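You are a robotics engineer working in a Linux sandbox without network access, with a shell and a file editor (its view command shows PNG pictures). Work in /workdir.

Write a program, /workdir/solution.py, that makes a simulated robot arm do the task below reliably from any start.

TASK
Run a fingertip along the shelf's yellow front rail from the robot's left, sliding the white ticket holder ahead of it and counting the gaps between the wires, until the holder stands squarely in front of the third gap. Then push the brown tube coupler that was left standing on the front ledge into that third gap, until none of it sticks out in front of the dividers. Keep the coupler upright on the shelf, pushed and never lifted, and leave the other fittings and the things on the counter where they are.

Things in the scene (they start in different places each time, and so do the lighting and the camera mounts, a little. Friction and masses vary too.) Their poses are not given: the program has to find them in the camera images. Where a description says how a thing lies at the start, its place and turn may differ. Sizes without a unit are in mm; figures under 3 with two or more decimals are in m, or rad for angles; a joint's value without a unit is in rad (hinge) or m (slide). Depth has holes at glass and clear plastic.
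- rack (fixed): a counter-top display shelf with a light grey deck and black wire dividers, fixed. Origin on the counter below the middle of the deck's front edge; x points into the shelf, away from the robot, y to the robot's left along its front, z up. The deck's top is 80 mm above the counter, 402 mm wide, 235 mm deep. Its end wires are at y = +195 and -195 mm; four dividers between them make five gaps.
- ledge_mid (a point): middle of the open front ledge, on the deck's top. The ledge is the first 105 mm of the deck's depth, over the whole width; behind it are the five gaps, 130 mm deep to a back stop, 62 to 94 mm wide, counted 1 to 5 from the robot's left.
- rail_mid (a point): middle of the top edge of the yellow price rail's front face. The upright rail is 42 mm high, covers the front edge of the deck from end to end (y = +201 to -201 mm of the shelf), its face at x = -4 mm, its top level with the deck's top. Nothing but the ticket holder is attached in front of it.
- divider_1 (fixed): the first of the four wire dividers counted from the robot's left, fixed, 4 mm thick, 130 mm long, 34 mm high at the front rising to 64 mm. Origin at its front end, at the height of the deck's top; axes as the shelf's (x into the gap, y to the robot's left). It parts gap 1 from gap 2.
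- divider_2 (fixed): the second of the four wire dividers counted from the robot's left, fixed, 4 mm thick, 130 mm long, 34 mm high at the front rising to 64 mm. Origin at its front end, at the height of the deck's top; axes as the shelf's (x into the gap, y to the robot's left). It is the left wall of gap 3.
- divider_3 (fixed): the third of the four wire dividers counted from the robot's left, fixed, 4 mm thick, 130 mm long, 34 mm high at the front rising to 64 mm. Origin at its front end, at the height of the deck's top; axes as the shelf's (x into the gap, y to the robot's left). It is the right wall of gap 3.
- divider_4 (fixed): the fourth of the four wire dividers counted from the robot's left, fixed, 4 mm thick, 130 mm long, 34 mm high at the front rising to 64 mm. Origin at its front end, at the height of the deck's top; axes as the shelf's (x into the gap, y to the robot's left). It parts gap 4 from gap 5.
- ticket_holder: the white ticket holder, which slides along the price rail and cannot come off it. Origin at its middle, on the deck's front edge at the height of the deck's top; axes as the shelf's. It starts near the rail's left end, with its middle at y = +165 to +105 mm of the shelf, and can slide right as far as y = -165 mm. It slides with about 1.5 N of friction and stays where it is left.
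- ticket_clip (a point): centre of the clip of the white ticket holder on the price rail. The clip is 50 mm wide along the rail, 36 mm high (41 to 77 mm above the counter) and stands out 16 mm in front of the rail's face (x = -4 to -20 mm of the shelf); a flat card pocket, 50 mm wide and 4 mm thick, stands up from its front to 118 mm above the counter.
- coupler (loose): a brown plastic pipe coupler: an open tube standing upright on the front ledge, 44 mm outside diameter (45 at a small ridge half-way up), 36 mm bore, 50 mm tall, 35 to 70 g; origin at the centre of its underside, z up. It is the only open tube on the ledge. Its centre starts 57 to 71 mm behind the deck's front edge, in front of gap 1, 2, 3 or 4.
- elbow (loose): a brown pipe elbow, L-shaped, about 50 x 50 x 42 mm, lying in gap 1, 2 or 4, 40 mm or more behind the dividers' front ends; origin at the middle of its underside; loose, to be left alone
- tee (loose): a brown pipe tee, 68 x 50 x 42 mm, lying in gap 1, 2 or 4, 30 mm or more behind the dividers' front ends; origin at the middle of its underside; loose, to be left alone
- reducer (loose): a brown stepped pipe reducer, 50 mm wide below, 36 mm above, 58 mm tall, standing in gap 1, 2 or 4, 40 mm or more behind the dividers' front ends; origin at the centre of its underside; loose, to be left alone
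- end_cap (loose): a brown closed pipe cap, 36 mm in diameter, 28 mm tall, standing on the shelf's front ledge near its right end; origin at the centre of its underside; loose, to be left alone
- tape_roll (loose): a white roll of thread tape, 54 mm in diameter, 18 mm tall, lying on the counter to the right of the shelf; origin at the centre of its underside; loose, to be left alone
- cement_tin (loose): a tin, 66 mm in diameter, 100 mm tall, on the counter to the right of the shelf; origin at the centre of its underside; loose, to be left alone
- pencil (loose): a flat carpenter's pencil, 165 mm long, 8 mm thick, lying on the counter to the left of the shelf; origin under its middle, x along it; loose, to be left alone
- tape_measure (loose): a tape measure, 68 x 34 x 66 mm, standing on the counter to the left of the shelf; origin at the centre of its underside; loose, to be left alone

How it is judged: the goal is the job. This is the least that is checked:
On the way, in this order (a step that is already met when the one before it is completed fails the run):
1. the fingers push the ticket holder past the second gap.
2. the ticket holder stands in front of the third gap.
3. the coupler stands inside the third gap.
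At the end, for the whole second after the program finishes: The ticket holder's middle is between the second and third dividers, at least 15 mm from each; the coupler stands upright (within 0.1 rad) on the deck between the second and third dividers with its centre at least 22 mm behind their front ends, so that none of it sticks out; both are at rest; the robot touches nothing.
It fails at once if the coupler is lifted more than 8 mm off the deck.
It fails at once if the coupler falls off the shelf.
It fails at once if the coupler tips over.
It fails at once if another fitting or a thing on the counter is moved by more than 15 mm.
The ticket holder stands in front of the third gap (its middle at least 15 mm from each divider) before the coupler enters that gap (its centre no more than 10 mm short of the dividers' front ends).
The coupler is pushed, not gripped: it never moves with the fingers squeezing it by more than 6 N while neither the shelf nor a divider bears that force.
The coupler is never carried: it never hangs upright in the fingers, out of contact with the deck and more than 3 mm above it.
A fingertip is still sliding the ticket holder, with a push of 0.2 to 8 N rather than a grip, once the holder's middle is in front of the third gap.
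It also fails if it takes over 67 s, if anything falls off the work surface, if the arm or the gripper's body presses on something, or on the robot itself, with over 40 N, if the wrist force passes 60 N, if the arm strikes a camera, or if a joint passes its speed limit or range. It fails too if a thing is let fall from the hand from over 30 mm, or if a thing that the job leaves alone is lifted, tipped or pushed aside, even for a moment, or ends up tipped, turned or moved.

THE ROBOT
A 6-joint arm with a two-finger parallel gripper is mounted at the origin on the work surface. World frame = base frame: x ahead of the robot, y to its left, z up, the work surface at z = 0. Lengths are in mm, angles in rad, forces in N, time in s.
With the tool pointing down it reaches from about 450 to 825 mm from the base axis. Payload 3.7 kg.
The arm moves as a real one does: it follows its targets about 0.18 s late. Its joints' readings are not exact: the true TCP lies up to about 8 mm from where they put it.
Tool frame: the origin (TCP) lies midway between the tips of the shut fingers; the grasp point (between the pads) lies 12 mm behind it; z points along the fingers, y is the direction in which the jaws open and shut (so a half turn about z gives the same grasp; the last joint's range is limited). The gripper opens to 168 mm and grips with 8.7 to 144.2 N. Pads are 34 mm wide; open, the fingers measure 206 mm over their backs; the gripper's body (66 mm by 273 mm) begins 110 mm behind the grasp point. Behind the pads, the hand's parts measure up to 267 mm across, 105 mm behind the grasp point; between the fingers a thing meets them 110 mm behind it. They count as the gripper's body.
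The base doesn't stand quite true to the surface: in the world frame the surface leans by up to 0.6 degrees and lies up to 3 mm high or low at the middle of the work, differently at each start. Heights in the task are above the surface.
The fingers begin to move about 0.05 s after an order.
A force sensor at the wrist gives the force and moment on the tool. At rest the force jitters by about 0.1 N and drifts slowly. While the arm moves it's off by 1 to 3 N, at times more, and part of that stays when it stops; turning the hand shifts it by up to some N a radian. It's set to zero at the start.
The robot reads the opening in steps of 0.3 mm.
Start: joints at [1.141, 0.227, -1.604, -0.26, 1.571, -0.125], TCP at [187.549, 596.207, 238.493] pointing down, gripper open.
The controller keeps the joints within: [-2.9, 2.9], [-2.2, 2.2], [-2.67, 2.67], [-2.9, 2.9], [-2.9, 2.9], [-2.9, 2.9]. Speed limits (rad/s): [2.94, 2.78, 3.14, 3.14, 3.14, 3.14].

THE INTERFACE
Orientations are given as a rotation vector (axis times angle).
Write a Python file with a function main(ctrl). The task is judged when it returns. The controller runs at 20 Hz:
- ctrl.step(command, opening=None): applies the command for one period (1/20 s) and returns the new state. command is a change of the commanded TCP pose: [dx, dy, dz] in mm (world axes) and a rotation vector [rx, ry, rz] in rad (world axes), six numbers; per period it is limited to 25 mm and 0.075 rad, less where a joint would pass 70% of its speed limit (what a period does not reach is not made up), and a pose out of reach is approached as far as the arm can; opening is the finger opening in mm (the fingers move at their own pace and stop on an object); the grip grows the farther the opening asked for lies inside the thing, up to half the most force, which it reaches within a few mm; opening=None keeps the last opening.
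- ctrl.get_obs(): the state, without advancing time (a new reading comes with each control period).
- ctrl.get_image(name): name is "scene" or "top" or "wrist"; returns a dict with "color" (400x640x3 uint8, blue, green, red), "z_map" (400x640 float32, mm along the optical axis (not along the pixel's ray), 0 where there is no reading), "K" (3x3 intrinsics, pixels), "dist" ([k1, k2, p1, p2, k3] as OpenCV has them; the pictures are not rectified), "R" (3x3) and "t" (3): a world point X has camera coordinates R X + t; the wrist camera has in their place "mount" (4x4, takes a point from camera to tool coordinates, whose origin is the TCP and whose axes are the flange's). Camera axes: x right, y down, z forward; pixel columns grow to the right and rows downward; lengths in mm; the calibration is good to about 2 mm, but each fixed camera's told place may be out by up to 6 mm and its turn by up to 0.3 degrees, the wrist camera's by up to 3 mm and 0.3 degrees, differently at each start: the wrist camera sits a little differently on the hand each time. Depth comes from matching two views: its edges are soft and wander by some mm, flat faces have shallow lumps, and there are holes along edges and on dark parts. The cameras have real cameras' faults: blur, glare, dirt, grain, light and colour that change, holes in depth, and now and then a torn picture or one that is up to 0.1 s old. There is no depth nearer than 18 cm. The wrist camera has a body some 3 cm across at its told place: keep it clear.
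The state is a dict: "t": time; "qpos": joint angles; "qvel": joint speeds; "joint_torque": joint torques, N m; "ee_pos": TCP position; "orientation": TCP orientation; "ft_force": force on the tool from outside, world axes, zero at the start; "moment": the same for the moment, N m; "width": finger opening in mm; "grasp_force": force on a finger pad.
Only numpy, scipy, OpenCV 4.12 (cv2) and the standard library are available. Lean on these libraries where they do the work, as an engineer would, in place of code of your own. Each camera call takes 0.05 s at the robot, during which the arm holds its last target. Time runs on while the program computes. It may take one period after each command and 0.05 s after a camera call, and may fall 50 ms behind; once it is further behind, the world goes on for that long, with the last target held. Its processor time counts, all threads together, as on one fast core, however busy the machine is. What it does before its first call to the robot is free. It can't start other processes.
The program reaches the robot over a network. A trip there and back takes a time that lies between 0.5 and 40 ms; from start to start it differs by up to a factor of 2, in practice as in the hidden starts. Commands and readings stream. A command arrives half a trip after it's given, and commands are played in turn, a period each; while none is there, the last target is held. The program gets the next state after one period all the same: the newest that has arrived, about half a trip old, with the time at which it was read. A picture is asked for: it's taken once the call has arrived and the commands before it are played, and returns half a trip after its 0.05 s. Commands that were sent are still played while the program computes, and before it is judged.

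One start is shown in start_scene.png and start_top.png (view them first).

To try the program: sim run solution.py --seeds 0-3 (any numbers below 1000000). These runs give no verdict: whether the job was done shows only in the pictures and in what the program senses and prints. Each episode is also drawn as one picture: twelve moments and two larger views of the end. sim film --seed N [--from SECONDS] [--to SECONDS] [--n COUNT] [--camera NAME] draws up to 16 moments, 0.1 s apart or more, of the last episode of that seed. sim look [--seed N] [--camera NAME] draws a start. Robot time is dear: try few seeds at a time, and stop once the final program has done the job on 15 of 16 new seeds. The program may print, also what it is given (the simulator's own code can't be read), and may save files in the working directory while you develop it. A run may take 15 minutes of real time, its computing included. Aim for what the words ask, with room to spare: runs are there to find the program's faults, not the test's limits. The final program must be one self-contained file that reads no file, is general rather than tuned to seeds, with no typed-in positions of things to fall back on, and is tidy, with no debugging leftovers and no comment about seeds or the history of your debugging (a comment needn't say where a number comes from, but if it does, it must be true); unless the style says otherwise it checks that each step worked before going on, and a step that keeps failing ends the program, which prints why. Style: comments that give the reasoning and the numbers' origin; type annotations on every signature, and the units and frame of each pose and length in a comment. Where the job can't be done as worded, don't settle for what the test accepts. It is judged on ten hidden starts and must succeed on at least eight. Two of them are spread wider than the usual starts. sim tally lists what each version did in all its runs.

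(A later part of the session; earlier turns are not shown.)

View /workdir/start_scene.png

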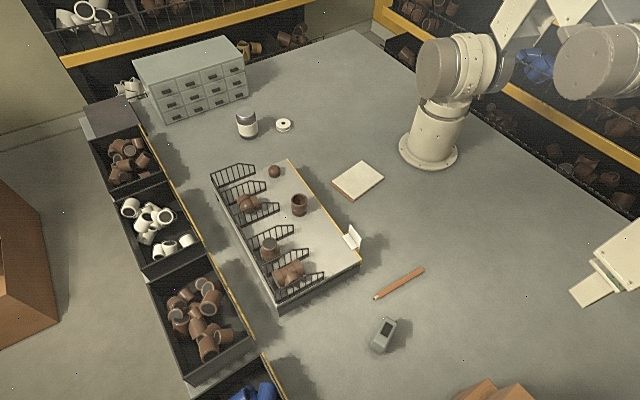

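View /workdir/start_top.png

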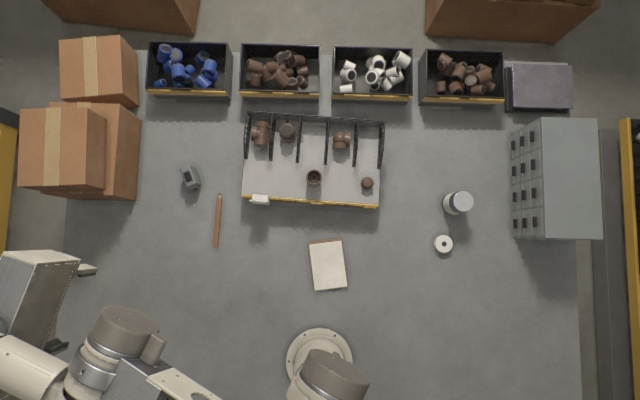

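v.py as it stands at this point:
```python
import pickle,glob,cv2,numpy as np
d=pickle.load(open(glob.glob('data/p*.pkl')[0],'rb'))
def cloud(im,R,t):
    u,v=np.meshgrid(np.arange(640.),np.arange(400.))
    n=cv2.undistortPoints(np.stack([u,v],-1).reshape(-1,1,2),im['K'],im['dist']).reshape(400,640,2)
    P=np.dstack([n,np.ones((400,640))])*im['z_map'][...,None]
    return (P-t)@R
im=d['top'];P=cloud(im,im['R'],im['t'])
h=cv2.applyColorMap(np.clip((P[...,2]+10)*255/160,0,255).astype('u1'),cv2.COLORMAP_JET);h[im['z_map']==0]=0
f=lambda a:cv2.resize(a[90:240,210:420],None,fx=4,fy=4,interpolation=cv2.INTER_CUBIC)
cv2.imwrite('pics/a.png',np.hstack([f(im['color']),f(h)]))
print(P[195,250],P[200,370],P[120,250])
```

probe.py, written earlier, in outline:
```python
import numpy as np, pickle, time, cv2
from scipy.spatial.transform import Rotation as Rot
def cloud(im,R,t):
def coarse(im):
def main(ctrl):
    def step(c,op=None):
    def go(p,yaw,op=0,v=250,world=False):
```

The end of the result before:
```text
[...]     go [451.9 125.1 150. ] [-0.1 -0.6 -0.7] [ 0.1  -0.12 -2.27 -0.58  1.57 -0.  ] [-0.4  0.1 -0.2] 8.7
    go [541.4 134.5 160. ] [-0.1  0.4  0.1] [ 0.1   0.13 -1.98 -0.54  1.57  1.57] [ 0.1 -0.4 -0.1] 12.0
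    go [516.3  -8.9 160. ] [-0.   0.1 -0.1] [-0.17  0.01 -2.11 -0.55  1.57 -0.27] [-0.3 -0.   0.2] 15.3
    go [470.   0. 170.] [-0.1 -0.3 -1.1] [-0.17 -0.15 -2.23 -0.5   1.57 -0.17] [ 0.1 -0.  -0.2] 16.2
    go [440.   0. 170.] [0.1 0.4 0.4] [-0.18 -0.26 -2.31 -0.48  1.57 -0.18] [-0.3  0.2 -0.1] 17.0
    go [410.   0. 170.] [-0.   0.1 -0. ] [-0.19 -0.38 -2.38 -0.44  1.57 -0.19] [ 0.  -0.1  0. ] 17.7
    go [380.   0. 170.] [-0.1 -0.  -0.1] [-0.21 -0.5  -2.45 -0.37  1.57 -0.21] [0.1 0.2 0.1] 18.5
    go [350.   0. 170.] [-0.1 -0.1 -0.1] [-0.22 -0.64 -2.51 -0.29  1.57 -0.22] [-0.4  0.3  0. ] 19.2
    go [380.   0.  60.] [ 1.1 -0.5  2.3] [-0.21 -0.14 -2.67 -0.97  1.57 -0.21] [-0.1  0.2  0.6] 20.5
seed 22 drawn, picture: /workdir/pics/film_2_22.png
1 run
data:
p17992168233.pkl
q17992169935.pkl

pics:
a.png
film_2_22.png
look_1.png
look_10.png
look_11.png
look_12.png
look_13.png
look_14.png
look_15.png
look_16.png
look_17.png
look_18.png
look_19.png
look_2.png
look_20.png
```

```bash
cd /workdir; cat > v.py <<'E'
import pickle,glob,cv2,numpy as np,sys
d=pickle.load(open(sorted(glob.glob('data/q*.pkl'))[-1],'rb'))
W=[i for i in d['ims'] if 'mount' in i][1:]
rows=[]
for im in W:
    h=cv2.applyColorMap(np.clip((im['z_map']-180)*255/350,0,255).astype('u1'),cv2.COLORMAP_JET);h[im['z_map']==0]=0
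    rows.append(np.hstack([im['color'],h]))
cv2.imwrite('pics/a.png',np.vstack(rows))
S=[i['color'] for i in d['ims'] if 'mount' not in i]
cv2.imwrite('pics/b.png',np.vstack([np.hstack([cv2.resize(s[50:350,200:550],None,fx=2.4,fy=2.4,interpolation=cv2.INTER_CUBIC) for s in S[i:i+2]]) for i in (0,2)]))
E
python3 v.py
```

View /workdir/pics/a.png

View /workdir/pics/b.png

View /workdir/pics/film_2_22.png

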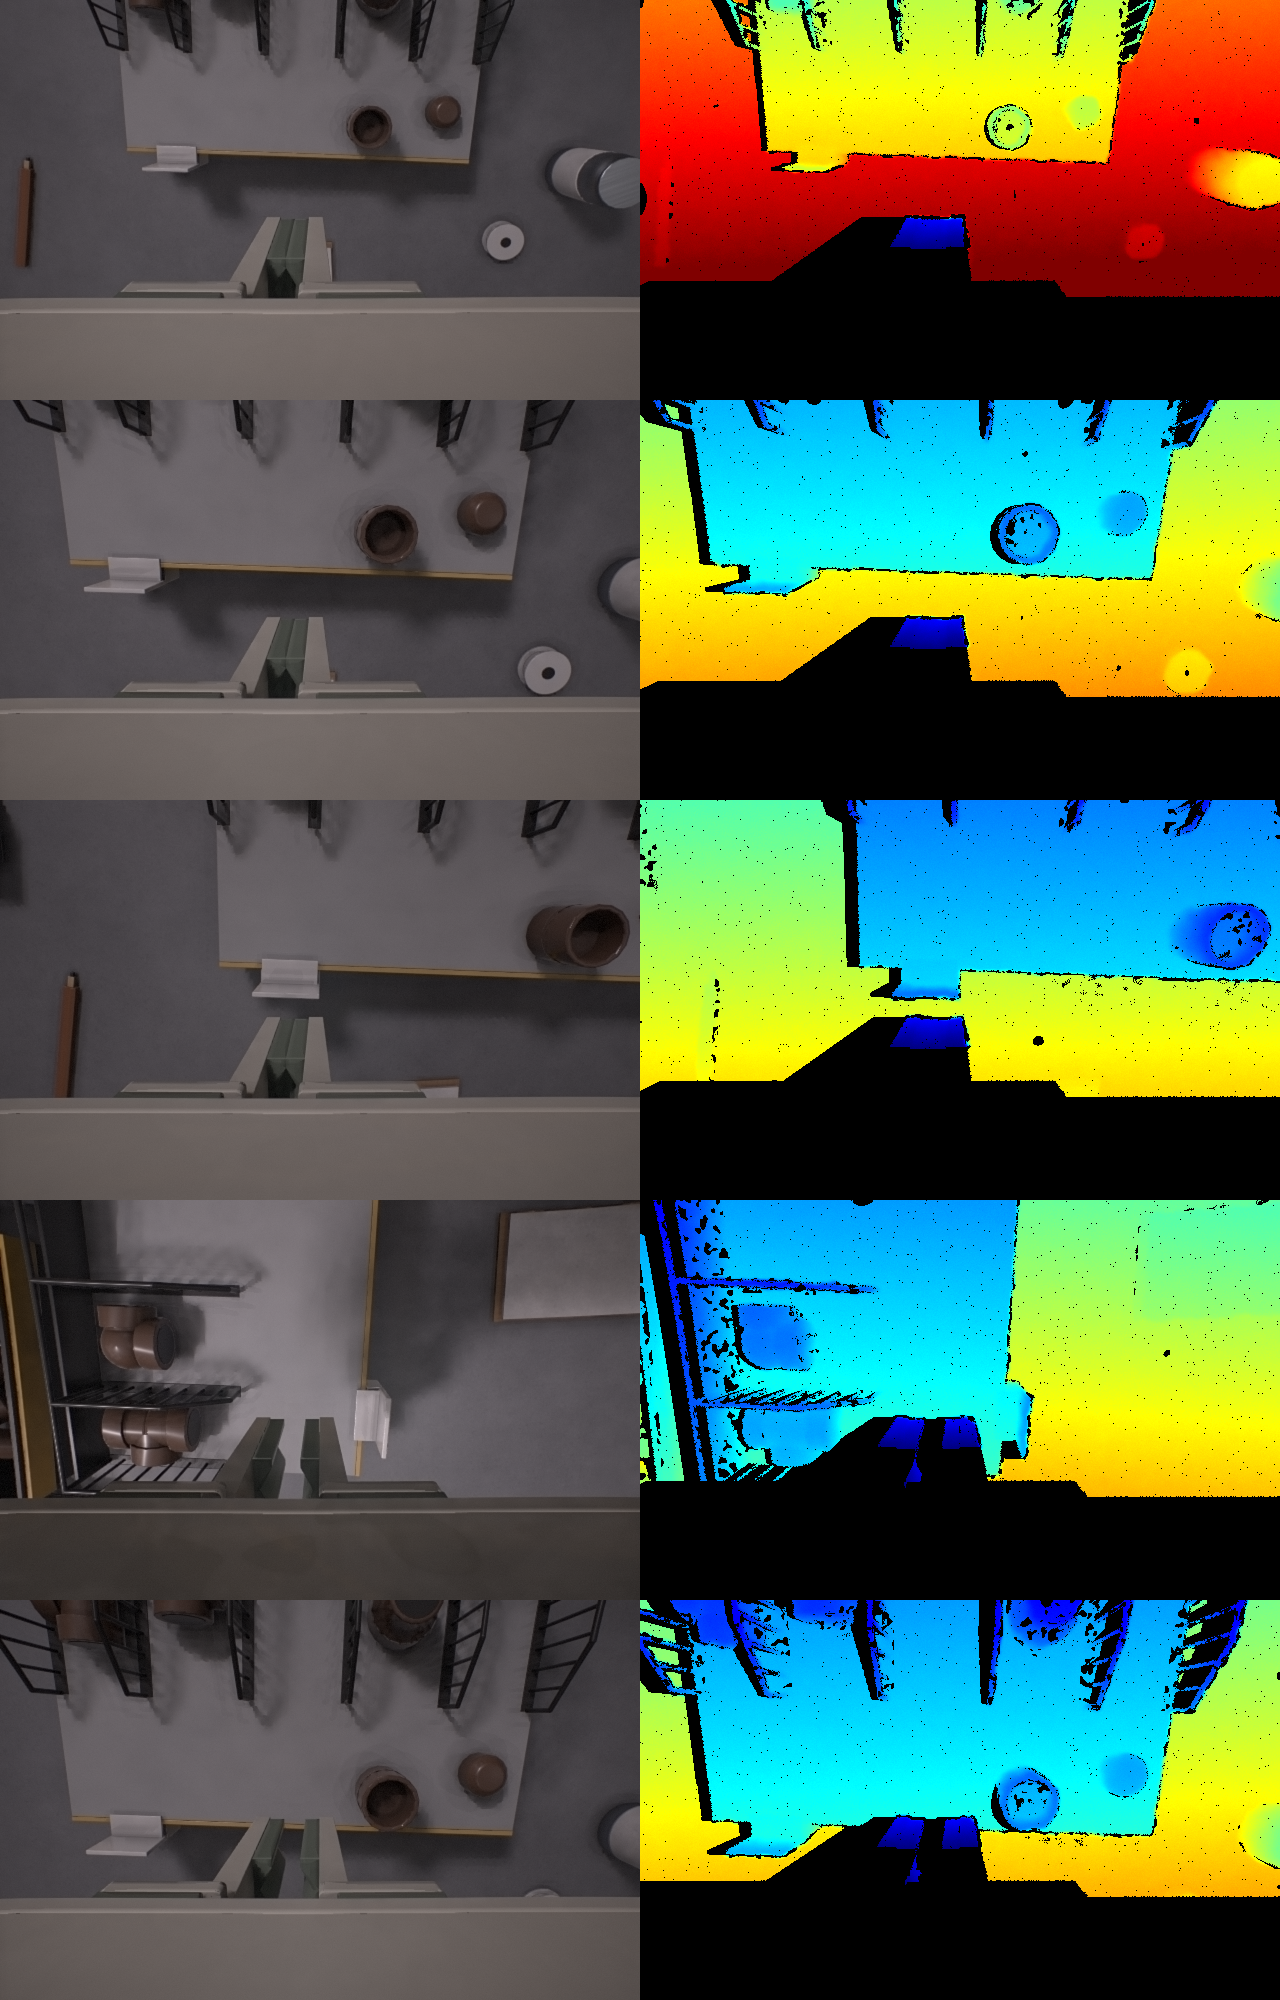

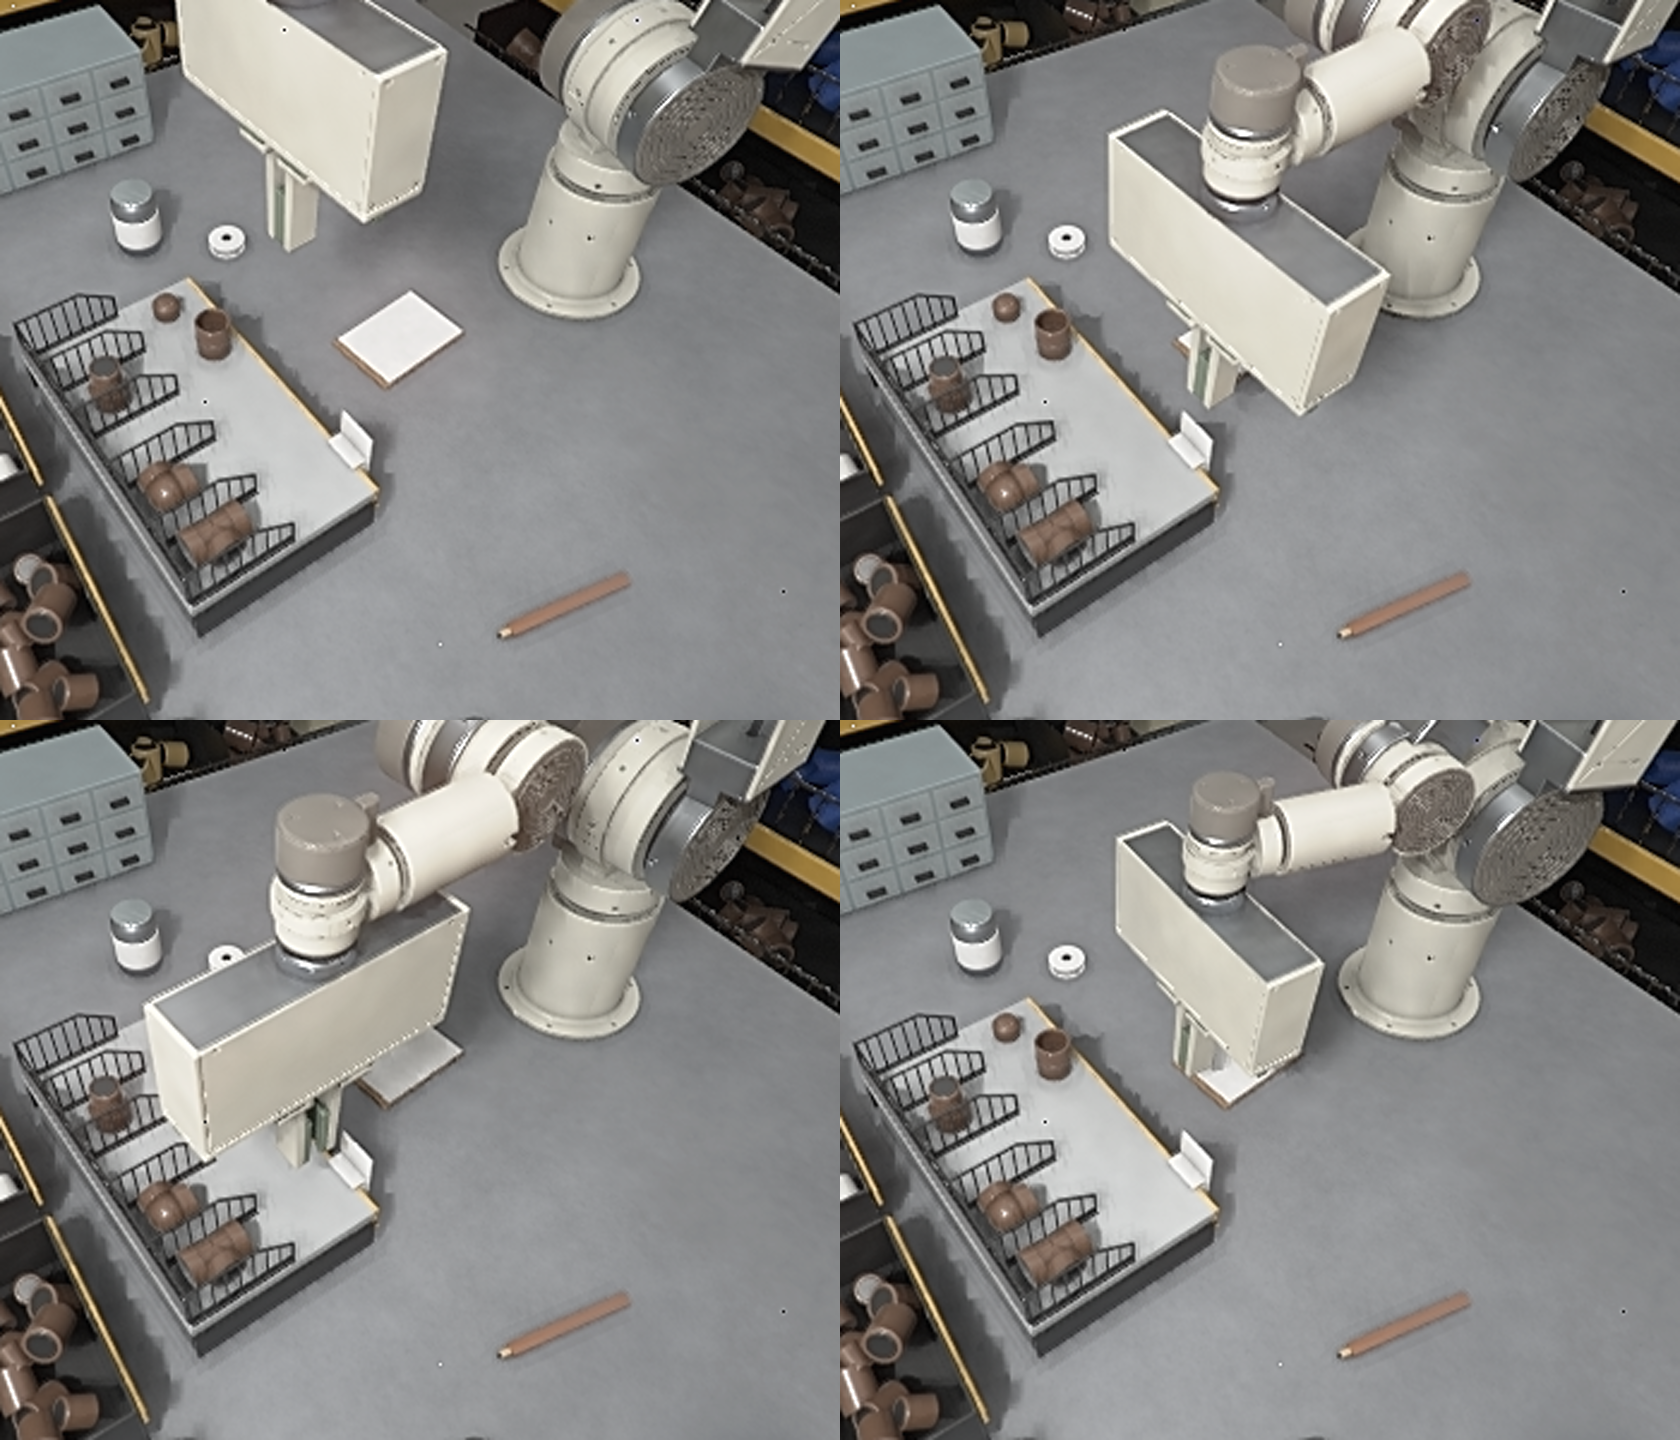

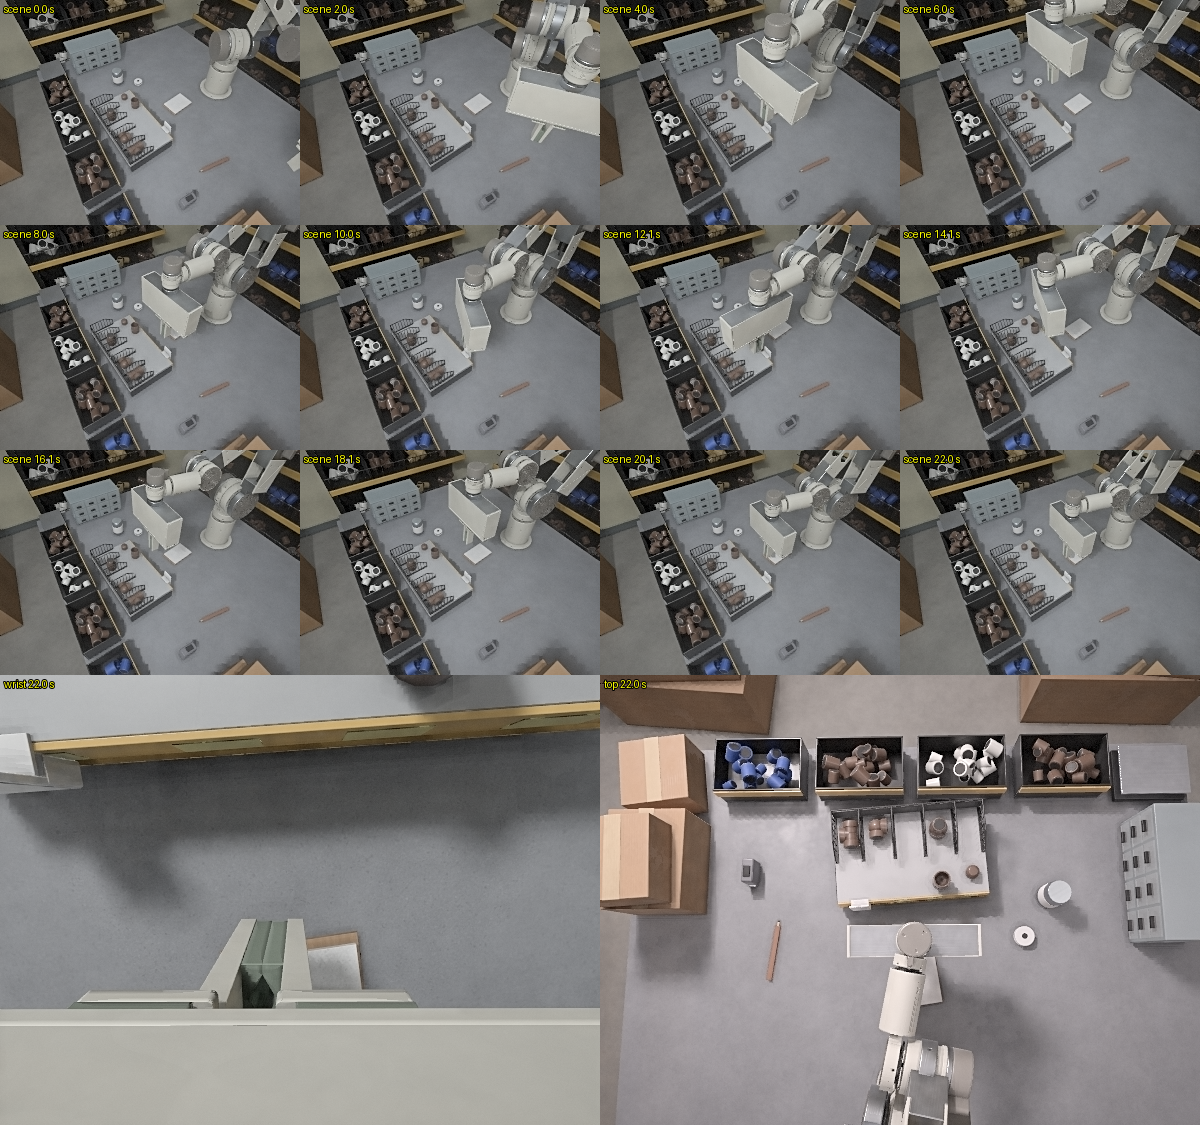

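```bash
cd /workdir; cat > v.py <<'E'
import pickle,glob,cv2,numpy as np,sys
from scipy.spatial.transform import Rotation as Rot
from probe import cloud
d=pickle.load(open(sorted(glob.glob('data/q*.pkl'))[-1],'rb'))
W=[i for i in d['ims'] if 'mount' in i]
print(W[0]['mount'],W[0]['K'],W[0]['dist'])
def samp(im,Pc):
    uv=cv2.projectPoints(Pc.reshape(-1,3),np.zeros(3),np.zeros(3),im['K'],im['dist'])[0].reshape(*Pc.shape[:2],2).astype('f4')
    return cv2.remap(im['color'],uv[...,0],uv[...,1],cv2.INTER_CUBIC)
out=[]
for im in W:
    M=im['mount'];Pt=cloud(im,M[:3,:3].T,-M[:3,:3].T@M[:3,3])
    m=(im['z_map']>0)&(im['z_map']<228)&(abs(Pt[...,0])<30)&(abs(Pt[...,1])<40)
    print(im['name'],im['obs']['width'],np.percentile(Pt[m],[1,10,50,90,99],axis=0).round(1).T.tolist())
    out.append(cv2.resize(im['color'][200:300,230:360],None,fx=4,fy=4,interpolation=cv2.INTER_CUBIC))
    T=np.eye(4);T[:3,:3]=Rot.from_rotvec(im['obs']['orientation']).as_matrix();T[:3,3]=im['obs']['ee_pos']
    S=np.eye(4);S[:3,:3]=Rot.from_euler('z',d['a']).as_matrix();S[:3,3]=d['o']
    C=np.linalg.inv(S)@T@M
    P=cloud(im,C[:3,:3].T,-C[:3,:3].T@C[:3,3])
    m=(im['z_map']>0)&(abs(P[...,2]-80)<8)&(P[...,0]>15)&(P[...,0]<95)&(abs(P[...,1])<180)
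    Q=P[m];A=np.c_[Q[:,:2],np.ones(len(Q))];c=np.linalg.lstsq(A,Q[:,2])[0];print(' plane',c,np.std(A@c-Q[:,2]))
    im['C']=C;im['P']=P
cv2.imwrite('pics/b.png',np.vstack([np.hstack(out[:3]),np.hstack(out[3:])])*np.uint8(1))
rows=[]
for im in (W[1],W[2],W[5]):
    x,y=np.meshgrid(np.arange(180,-50,-.5),np.arange(220,-220,-.5),indexing='ij')
    G=np.dstack([x,y,x*0+80]);C=im['C']
    a=cv2.convertScaleAbs(samp(im,(G-C[:3,3])@C[:3,:3]),alpha=1.7)
    b=np.zeros_like(a);P=im['P'][im['z_map']>0];P=P[np.argsort(P[:,2])]
    i=((180-P[:,0])*2).astype(int);j=((220-P[:,1])*2).astype(int);k=(i>=0)&(i<459)&(j>=0)&(j<879)
    col=cv2.applyColorMap(np.clip((P[k,2]-60)*3,0,255).astype('u1')[:,None],cv2.COLORMAP_JET)[:,0]
    for di in(0,1):
        for dj in (0,1): b[i[k]+di,j[k]+dj]=col
    rows.append(np.hstack([a,b]))
cv2.imwrite('pics/a.png',np.vstack(rows))
E
python3 v.py
```

View /workdir/pics/a.png

View /workdir/pics/b.png

```text
[[-9.82740909e-04 -9.69668152e-01 -2.44423216e-01  8.18374046e+01]
 [ 9.99999166e-01 -1.15786528e-03  5.72797446e-04  1.59544319e+01]
 [-8.38432595e-04 -2.44422449e-01  9.69668481e-01 -2.19475003e+02]
 [ 0.00000000e+00  0.00000000e+00  0.00000000e+00  1.00000000e+00]] [[359.42222222   0.         319.5       ]
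 [  0.         361.55555556 199.5       ]
 [  0.           0.           1.        ]] [-0.06587  0.06     0.       0.       0.     ]
survey 0.307 [[11.5, 13.9, 14.8, 15.7, 16.2], [-18.2, -14.6, -0.6, 14.2, 17.9], [-49.7, -47.1, -32.1, -11.0, -3.5]]
 plane [-1.25116331e-02  2.06646483e-03  7.45965075e+01] 1.4301919331416189
survey 0.307 [[13.4, 14.0, 14.8, 15.6, 16.1], [-18.1, -14.8, -0.8, 14.0, 17.4], [-49.7, -47.2, -31.9, -11.1, -4.1]]
 plane [-1.35306287e-02  1.79058033e-03  7.46700069e+01] 1.4780961338467702
low 0.307 [[12.0, 13.8, 14.9, 16.0, 16.4], [-18.2, -14.7, -0.8, 14.1, 17.9], [-49.7, -47.3, -32.5, -11.0, -3.9]]
 plane [-1.15883344e-02  1.35747986e-03  7.40915878e+01] 1.366798971293391
holder 0.307 [[12.1, 13.9, 14.9, 15.9, 16.4], [-18.1, -14.5, -0.7, 14.5, 18.0], [-49.8, -47.3, -32.3, -11.5, -4.0]]
 plane [-1.27210532e-02 -4.03775358e-03  7.38498444e+01] 1.647860071250529
side 14.122 [[-11.4, -3.7, 14.7, 15.4, 16.0], [-24.8, -21.1, -8.1, 20.5, 25.2], [-50.0, -47.2, -32.0, -12.1, -4.4]]
 plane [-1.11962956e-02  3.01927211e-03  7.34216018e+01] 0.8438855255656832
front 14.122 [[-9.7, 11.6, 14.7, 15.7, 16.2], [-24.9, -21.3, -8.0, 20.6, 24.9], [-49.9, -47.1, -32.2, -11.8, -4.4]]
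 plane [-1.16814424e-02  1.27301967e-03  7.41635134e+01] 1.434518428908639
```

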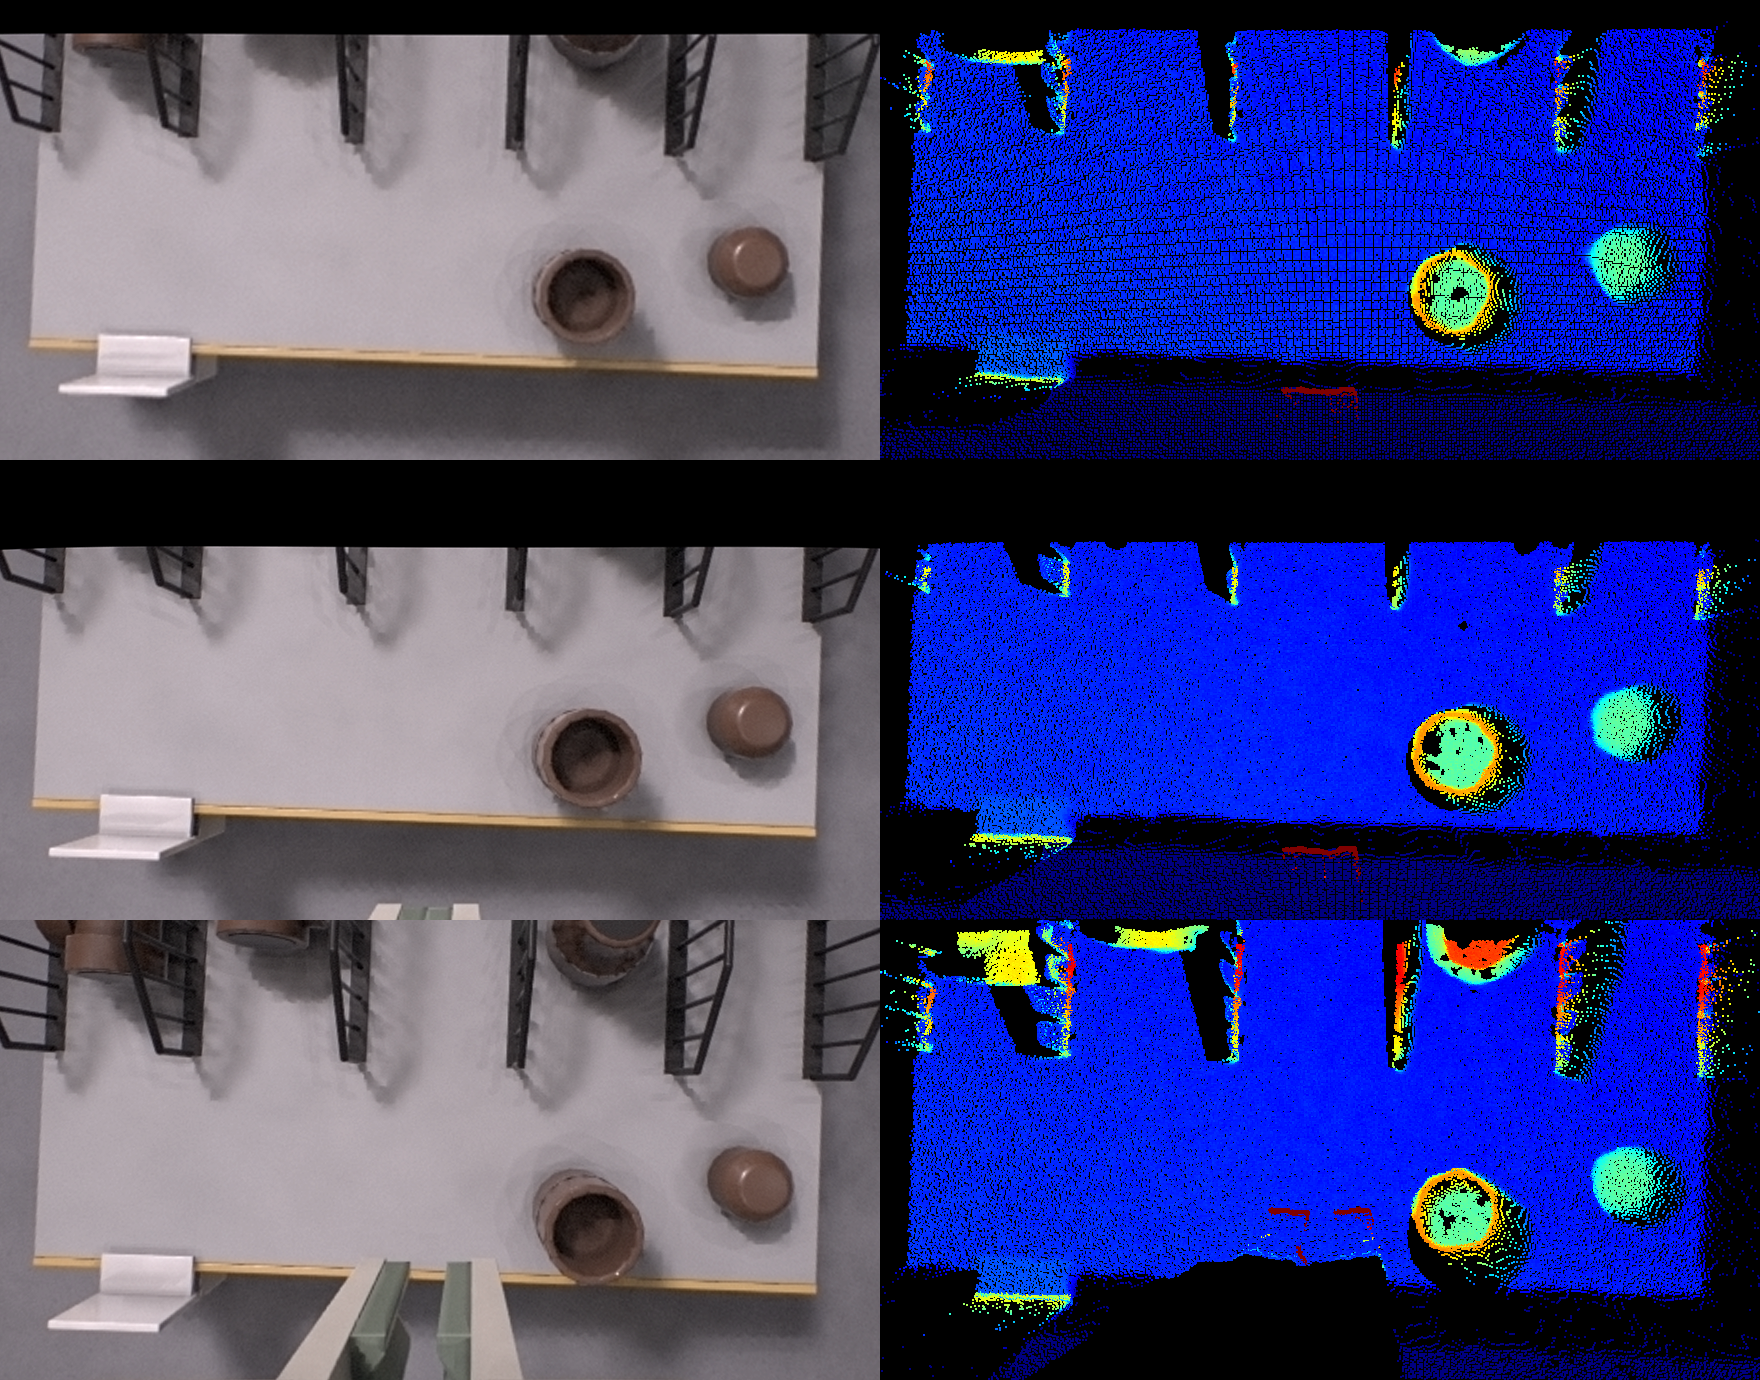

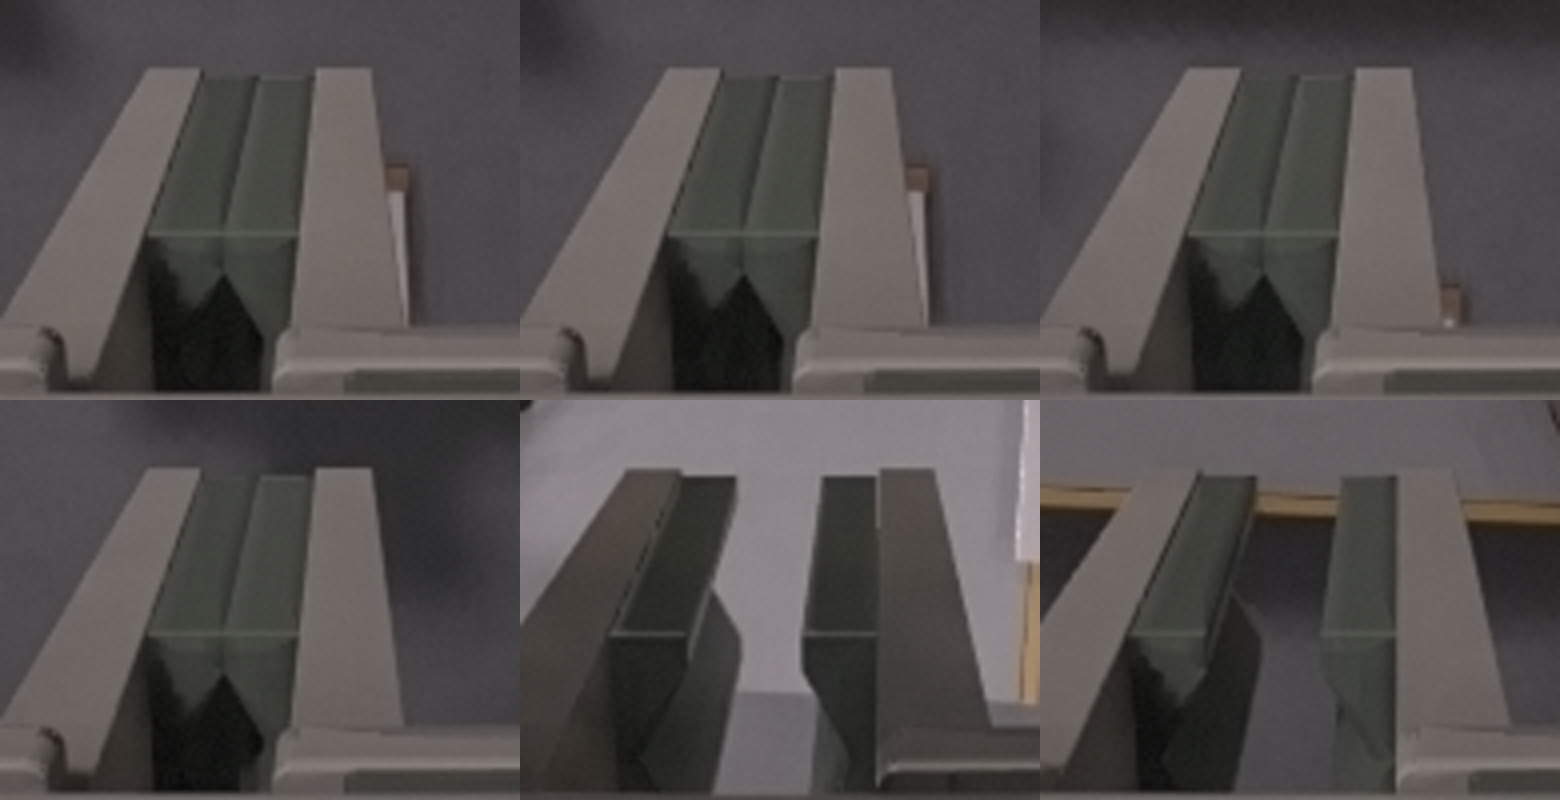

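```bash
cd /workdir; for s in $(seq 27 70); do sim look --seed $s --camera top >/dev/null; done; cat > dist.py <<'E'
import pickle,glob,cv2,numpy as np
d=pickle.load(open(sorted(glob.glob('data/q*.pkl'))[-1],'rb'))['top']
def ray(uv,z):
    n=cv2.undistortPoints(np.array(uv,'f8').reshape(-1,1,2),d['K'],d['dist'])[:,0];r=np.c_[n,np.ones(len(n))]@d['R'];c=-d['R'].T@d['t']
    return (c+r*((z-c[2])/r[:,2])[:,None])[:,:2]
for s in [1]+list(range(3,71)):
    im=cv2.GaussianBlur(cv2.imread(f'pics/look_{s}.png').astype('f4'),(0,0),.7)
    im/=np.median(im[150:300,200:450].reshape(-1,3),0)
    b,g,r=im.transpose(2,0,1);Y=((g-b)/(g+b)>.1)&((r-g)/(r+g)<.13);Y[:150]=0;Y[265:]=0;Y[:,:170]=0;Y[:,470:]=0
    n,l,st,c=cv2.connectedComponentsWithStats(cv2.dilate(Y.astype('u1'),np.ones((3,3))));k=1+st[1:,2].argmax()
    v,u=np.nonzero(Y&(l==k));P=ray(np.c_[u,v],70);f=cv2.fitLine(P.astype('f4'),cv2.DIST_HUBER,0,.01,.01)[:,0]
    ey=f[:2]*np.sign(f[1]);ex=np.array([ey[1],-ey[0]]);o=f[2:]+3*ex;o=o+ey*(((P-o)@ey).min()+201)
    B=((r-g)/(r+g)>.05)|(g<.55);B=cv2.morphologyEx(B.astype('u1'),cv2.MORPH_OPEN,cv2.getStructuringElement(2,(9,9)))
    n,l,st,c=cv2.connectedComponentsWithStats(B);out=[]
    for k in range(1,n):
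        q=ray([c[k]],105 if st[k,4]>170 else 97)[0]-o;x,y=q@ex,q@ey
        if 10<x<100 and abs(y)<200: out.append((st[k,4],round(x),round(y)))
    print(s,o.round(),round(float(np.arctan2(ex[1],ex[0])),2),[tuple(map(int,t)) for t in sorted(out,key=lambda t:-t[2])])
E
python3 dist.py
```

```text
1 [414. 115.] 0.21 [(114, 71, 2), (66, 59, -168)]
3 [445. -68.] 0.0 [(147, 48, 28), (94, 55, -172)]
4 [466.  86.] -0.21 [(165, 62, -2), (99, 55, -170)]
5 [448.  98.] -0.1 [(132, 49, 79), (76, 64, -172)]
6 [511.  42.] -0.08 [(147, 63, -42), (91, 56, -177)]
7 [468. -44.] -0.16 [(133, 82, 1), (104, 55, -164)]
8 [468.  -1.] 0.09 [(162, 56, 18), (99, 47, -172)]
9 [463.  47.] 0.13 [(135, 66, 109), (75, 66, -168)]
10 [483. -17.] -0.2 [(149, 72, -19), (91, 50, -173)]
11 [450. -75.] -0.21 [(73, 55, -178)]
12 [458. 132.] -0.16 [(190, 54, 161), (102, 64, -166)]
13 [413. 171.] -0.11 [(83, 66, -183)]
14 [512.  28.] 0.13 [(114, 78, -4), (57, 43, -177)]
15 [498. -19.] -0.23 [(139, 61, 35), (76, 62, -173)]
16 [478.  61.] -0.05 [(142, 53, 46), (96, 52, -165)]
17 [484.  -9.] -0.09 [(152, 44, 65), (104, 62, -171)]
18 [493. 140.] -0.23 [(145, 70, 12)]
19 [483. -18.] -0.21 [(128, 62, 59), (66, 56, -174)]
20 [456.  93.] -0.01 [(122, 33, -15), (80, 58, -171)]
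21 [466.  79.] -0.17 [(133, 84, 1), (102, 54, -165)]
22 [499.  -5.] 0.07 [(152, 40, -79), (99, 54, -161)]
23 [505. -27.] -0.21 [(153, 73, -5), (91, 42, -165)]
24 [418.  54.] -0.03 [(135, 74, 65), (91, 60, -163)]
25 [ 508. -109.] -0.04 []
26 [425.  93.] 0.06 [(138, 39, 20), (73, 45, -172)]
27 [467. -29.] -0.11 [(119, 77, -75), (80, 55, -173)]
28 [426. -16.] -0.23 [(151, 53, -36), (91, 61, -173)]
29 [449.  38.] -0.09 [(151, 49, 7), (106, 67, -166)]
30 [445.   0.] 0.06 [(171, 46, -84), (109, 47, -162)]
31 [436. -42.] -0.04 [(115, 61, 6), (90, 65, -165)]
32 [515.  -4.] -0.06 [(120, 54, -87)]
33 [520. 128.] -0.14 [(153, 54, 81), (99, 55, -169)]
34 [463.  17.] 0.03 [(126, 46, 27)]
35 [463. -42.] 0.2 [(164, 55, 15), (106, 50, -166)]
36 [470. -49.] -0.06 [(163, 64, -65), (107, 51, -174)]
37 [486.  33.] 0.1 [(148, 60, -30)]
38 [452.  35.] 0.03 [(145, 64, 53), (91, 56, -171)]
39 [487. 437.] -0.11 []
40 [438.  15.] -0.19 [(162, 48, 41), (107, 53, -173)]
41 [453. 117.] 0.13 []
42 [499. 109.] 0.05 [(140, 68, 99), (80, 48, -171)]
43 [473. -23.] 0.13 [(150, 48, 40), (94, 44, -174)]
44 [437.  27.] 0.23 [(140, 76, -64), (88, 50, -160)]
45 [497. -50.] 0.13 [(145, 61, 38), (104, 54, -173)]
46 [452.  73.] 0.05 [(159, 52, -64), (94, 56, -171)]
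47 [489. 136.] -0.16 [(134, 60, 12), (85, 66, -158)]
48 [504. -89.] 0.05 [(120, 42, 55), (83, 61, -161)]
49 [498. -89.] 0.07 [(166, 36, -48), (111, 57, -159)]
50 [490.  70.] 0.2 [(183, 50, 24), (108, 50, -170)]
51 [476.  65.] -0.15 [(125, 63, -58), (76, 52, -175)]
52 [412. -10.] -0.22 [(148, 60, 1), (97, 47, -166)]
53 [505.  28.] 0.2 [(150, 46, -88), (95, 61, -171)]
54 [430. 120.] 0.03 [(152, 60, -50), (99, 58, -165)]
55 [455. -21.] -0.14 [(138, 55, -105), (83, 55, -172)]
56 [504.  44.] 0.11 [(143, 68, -22), (94, 61, -174)]
57 [491.  51.] -0.08 [(132, 83, 79), (73, 60, -173)]
58 [422. 115.] -0.16 [(138, 36, 39), (76, 64, -174)]
59 [503. 109.] -0.09 [(76, 48, -174)]
60 [ 499. -125.] 0.19 [(66, 64, -177)]
61 [450. 127.] 0.08 [(174, 74, 82), (108, 65, -167)]
62 [489.  63.] -0.09 [(150, 65, 64), (88, 56, -168)]
63 [445. 111.] 0.0 [(149, 39, -67), (96, 44, -160)]
64 [512.  77.] -0.07 [(164, 75, 80), (91, 44, -170)]
65 [431.  95.] -0.15 [(134, 52, -49), (86, 53, -160)]
66 [461.  20.] 0.04 [(129, 60, -4), (88, 65, -167)]
67 [ 433. -123.] -0.11 [(157, 67, 2), (94, 56, -167)]
68 [476.  83.] 0.08 [(135, 55, -2)]
69 [510. 131.] 0.09 [(149, 58, 106), (98, 50, -166)]
70 [498. 114.] 0.19 [(147, 71, -3), (76, 63, -173)]
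```

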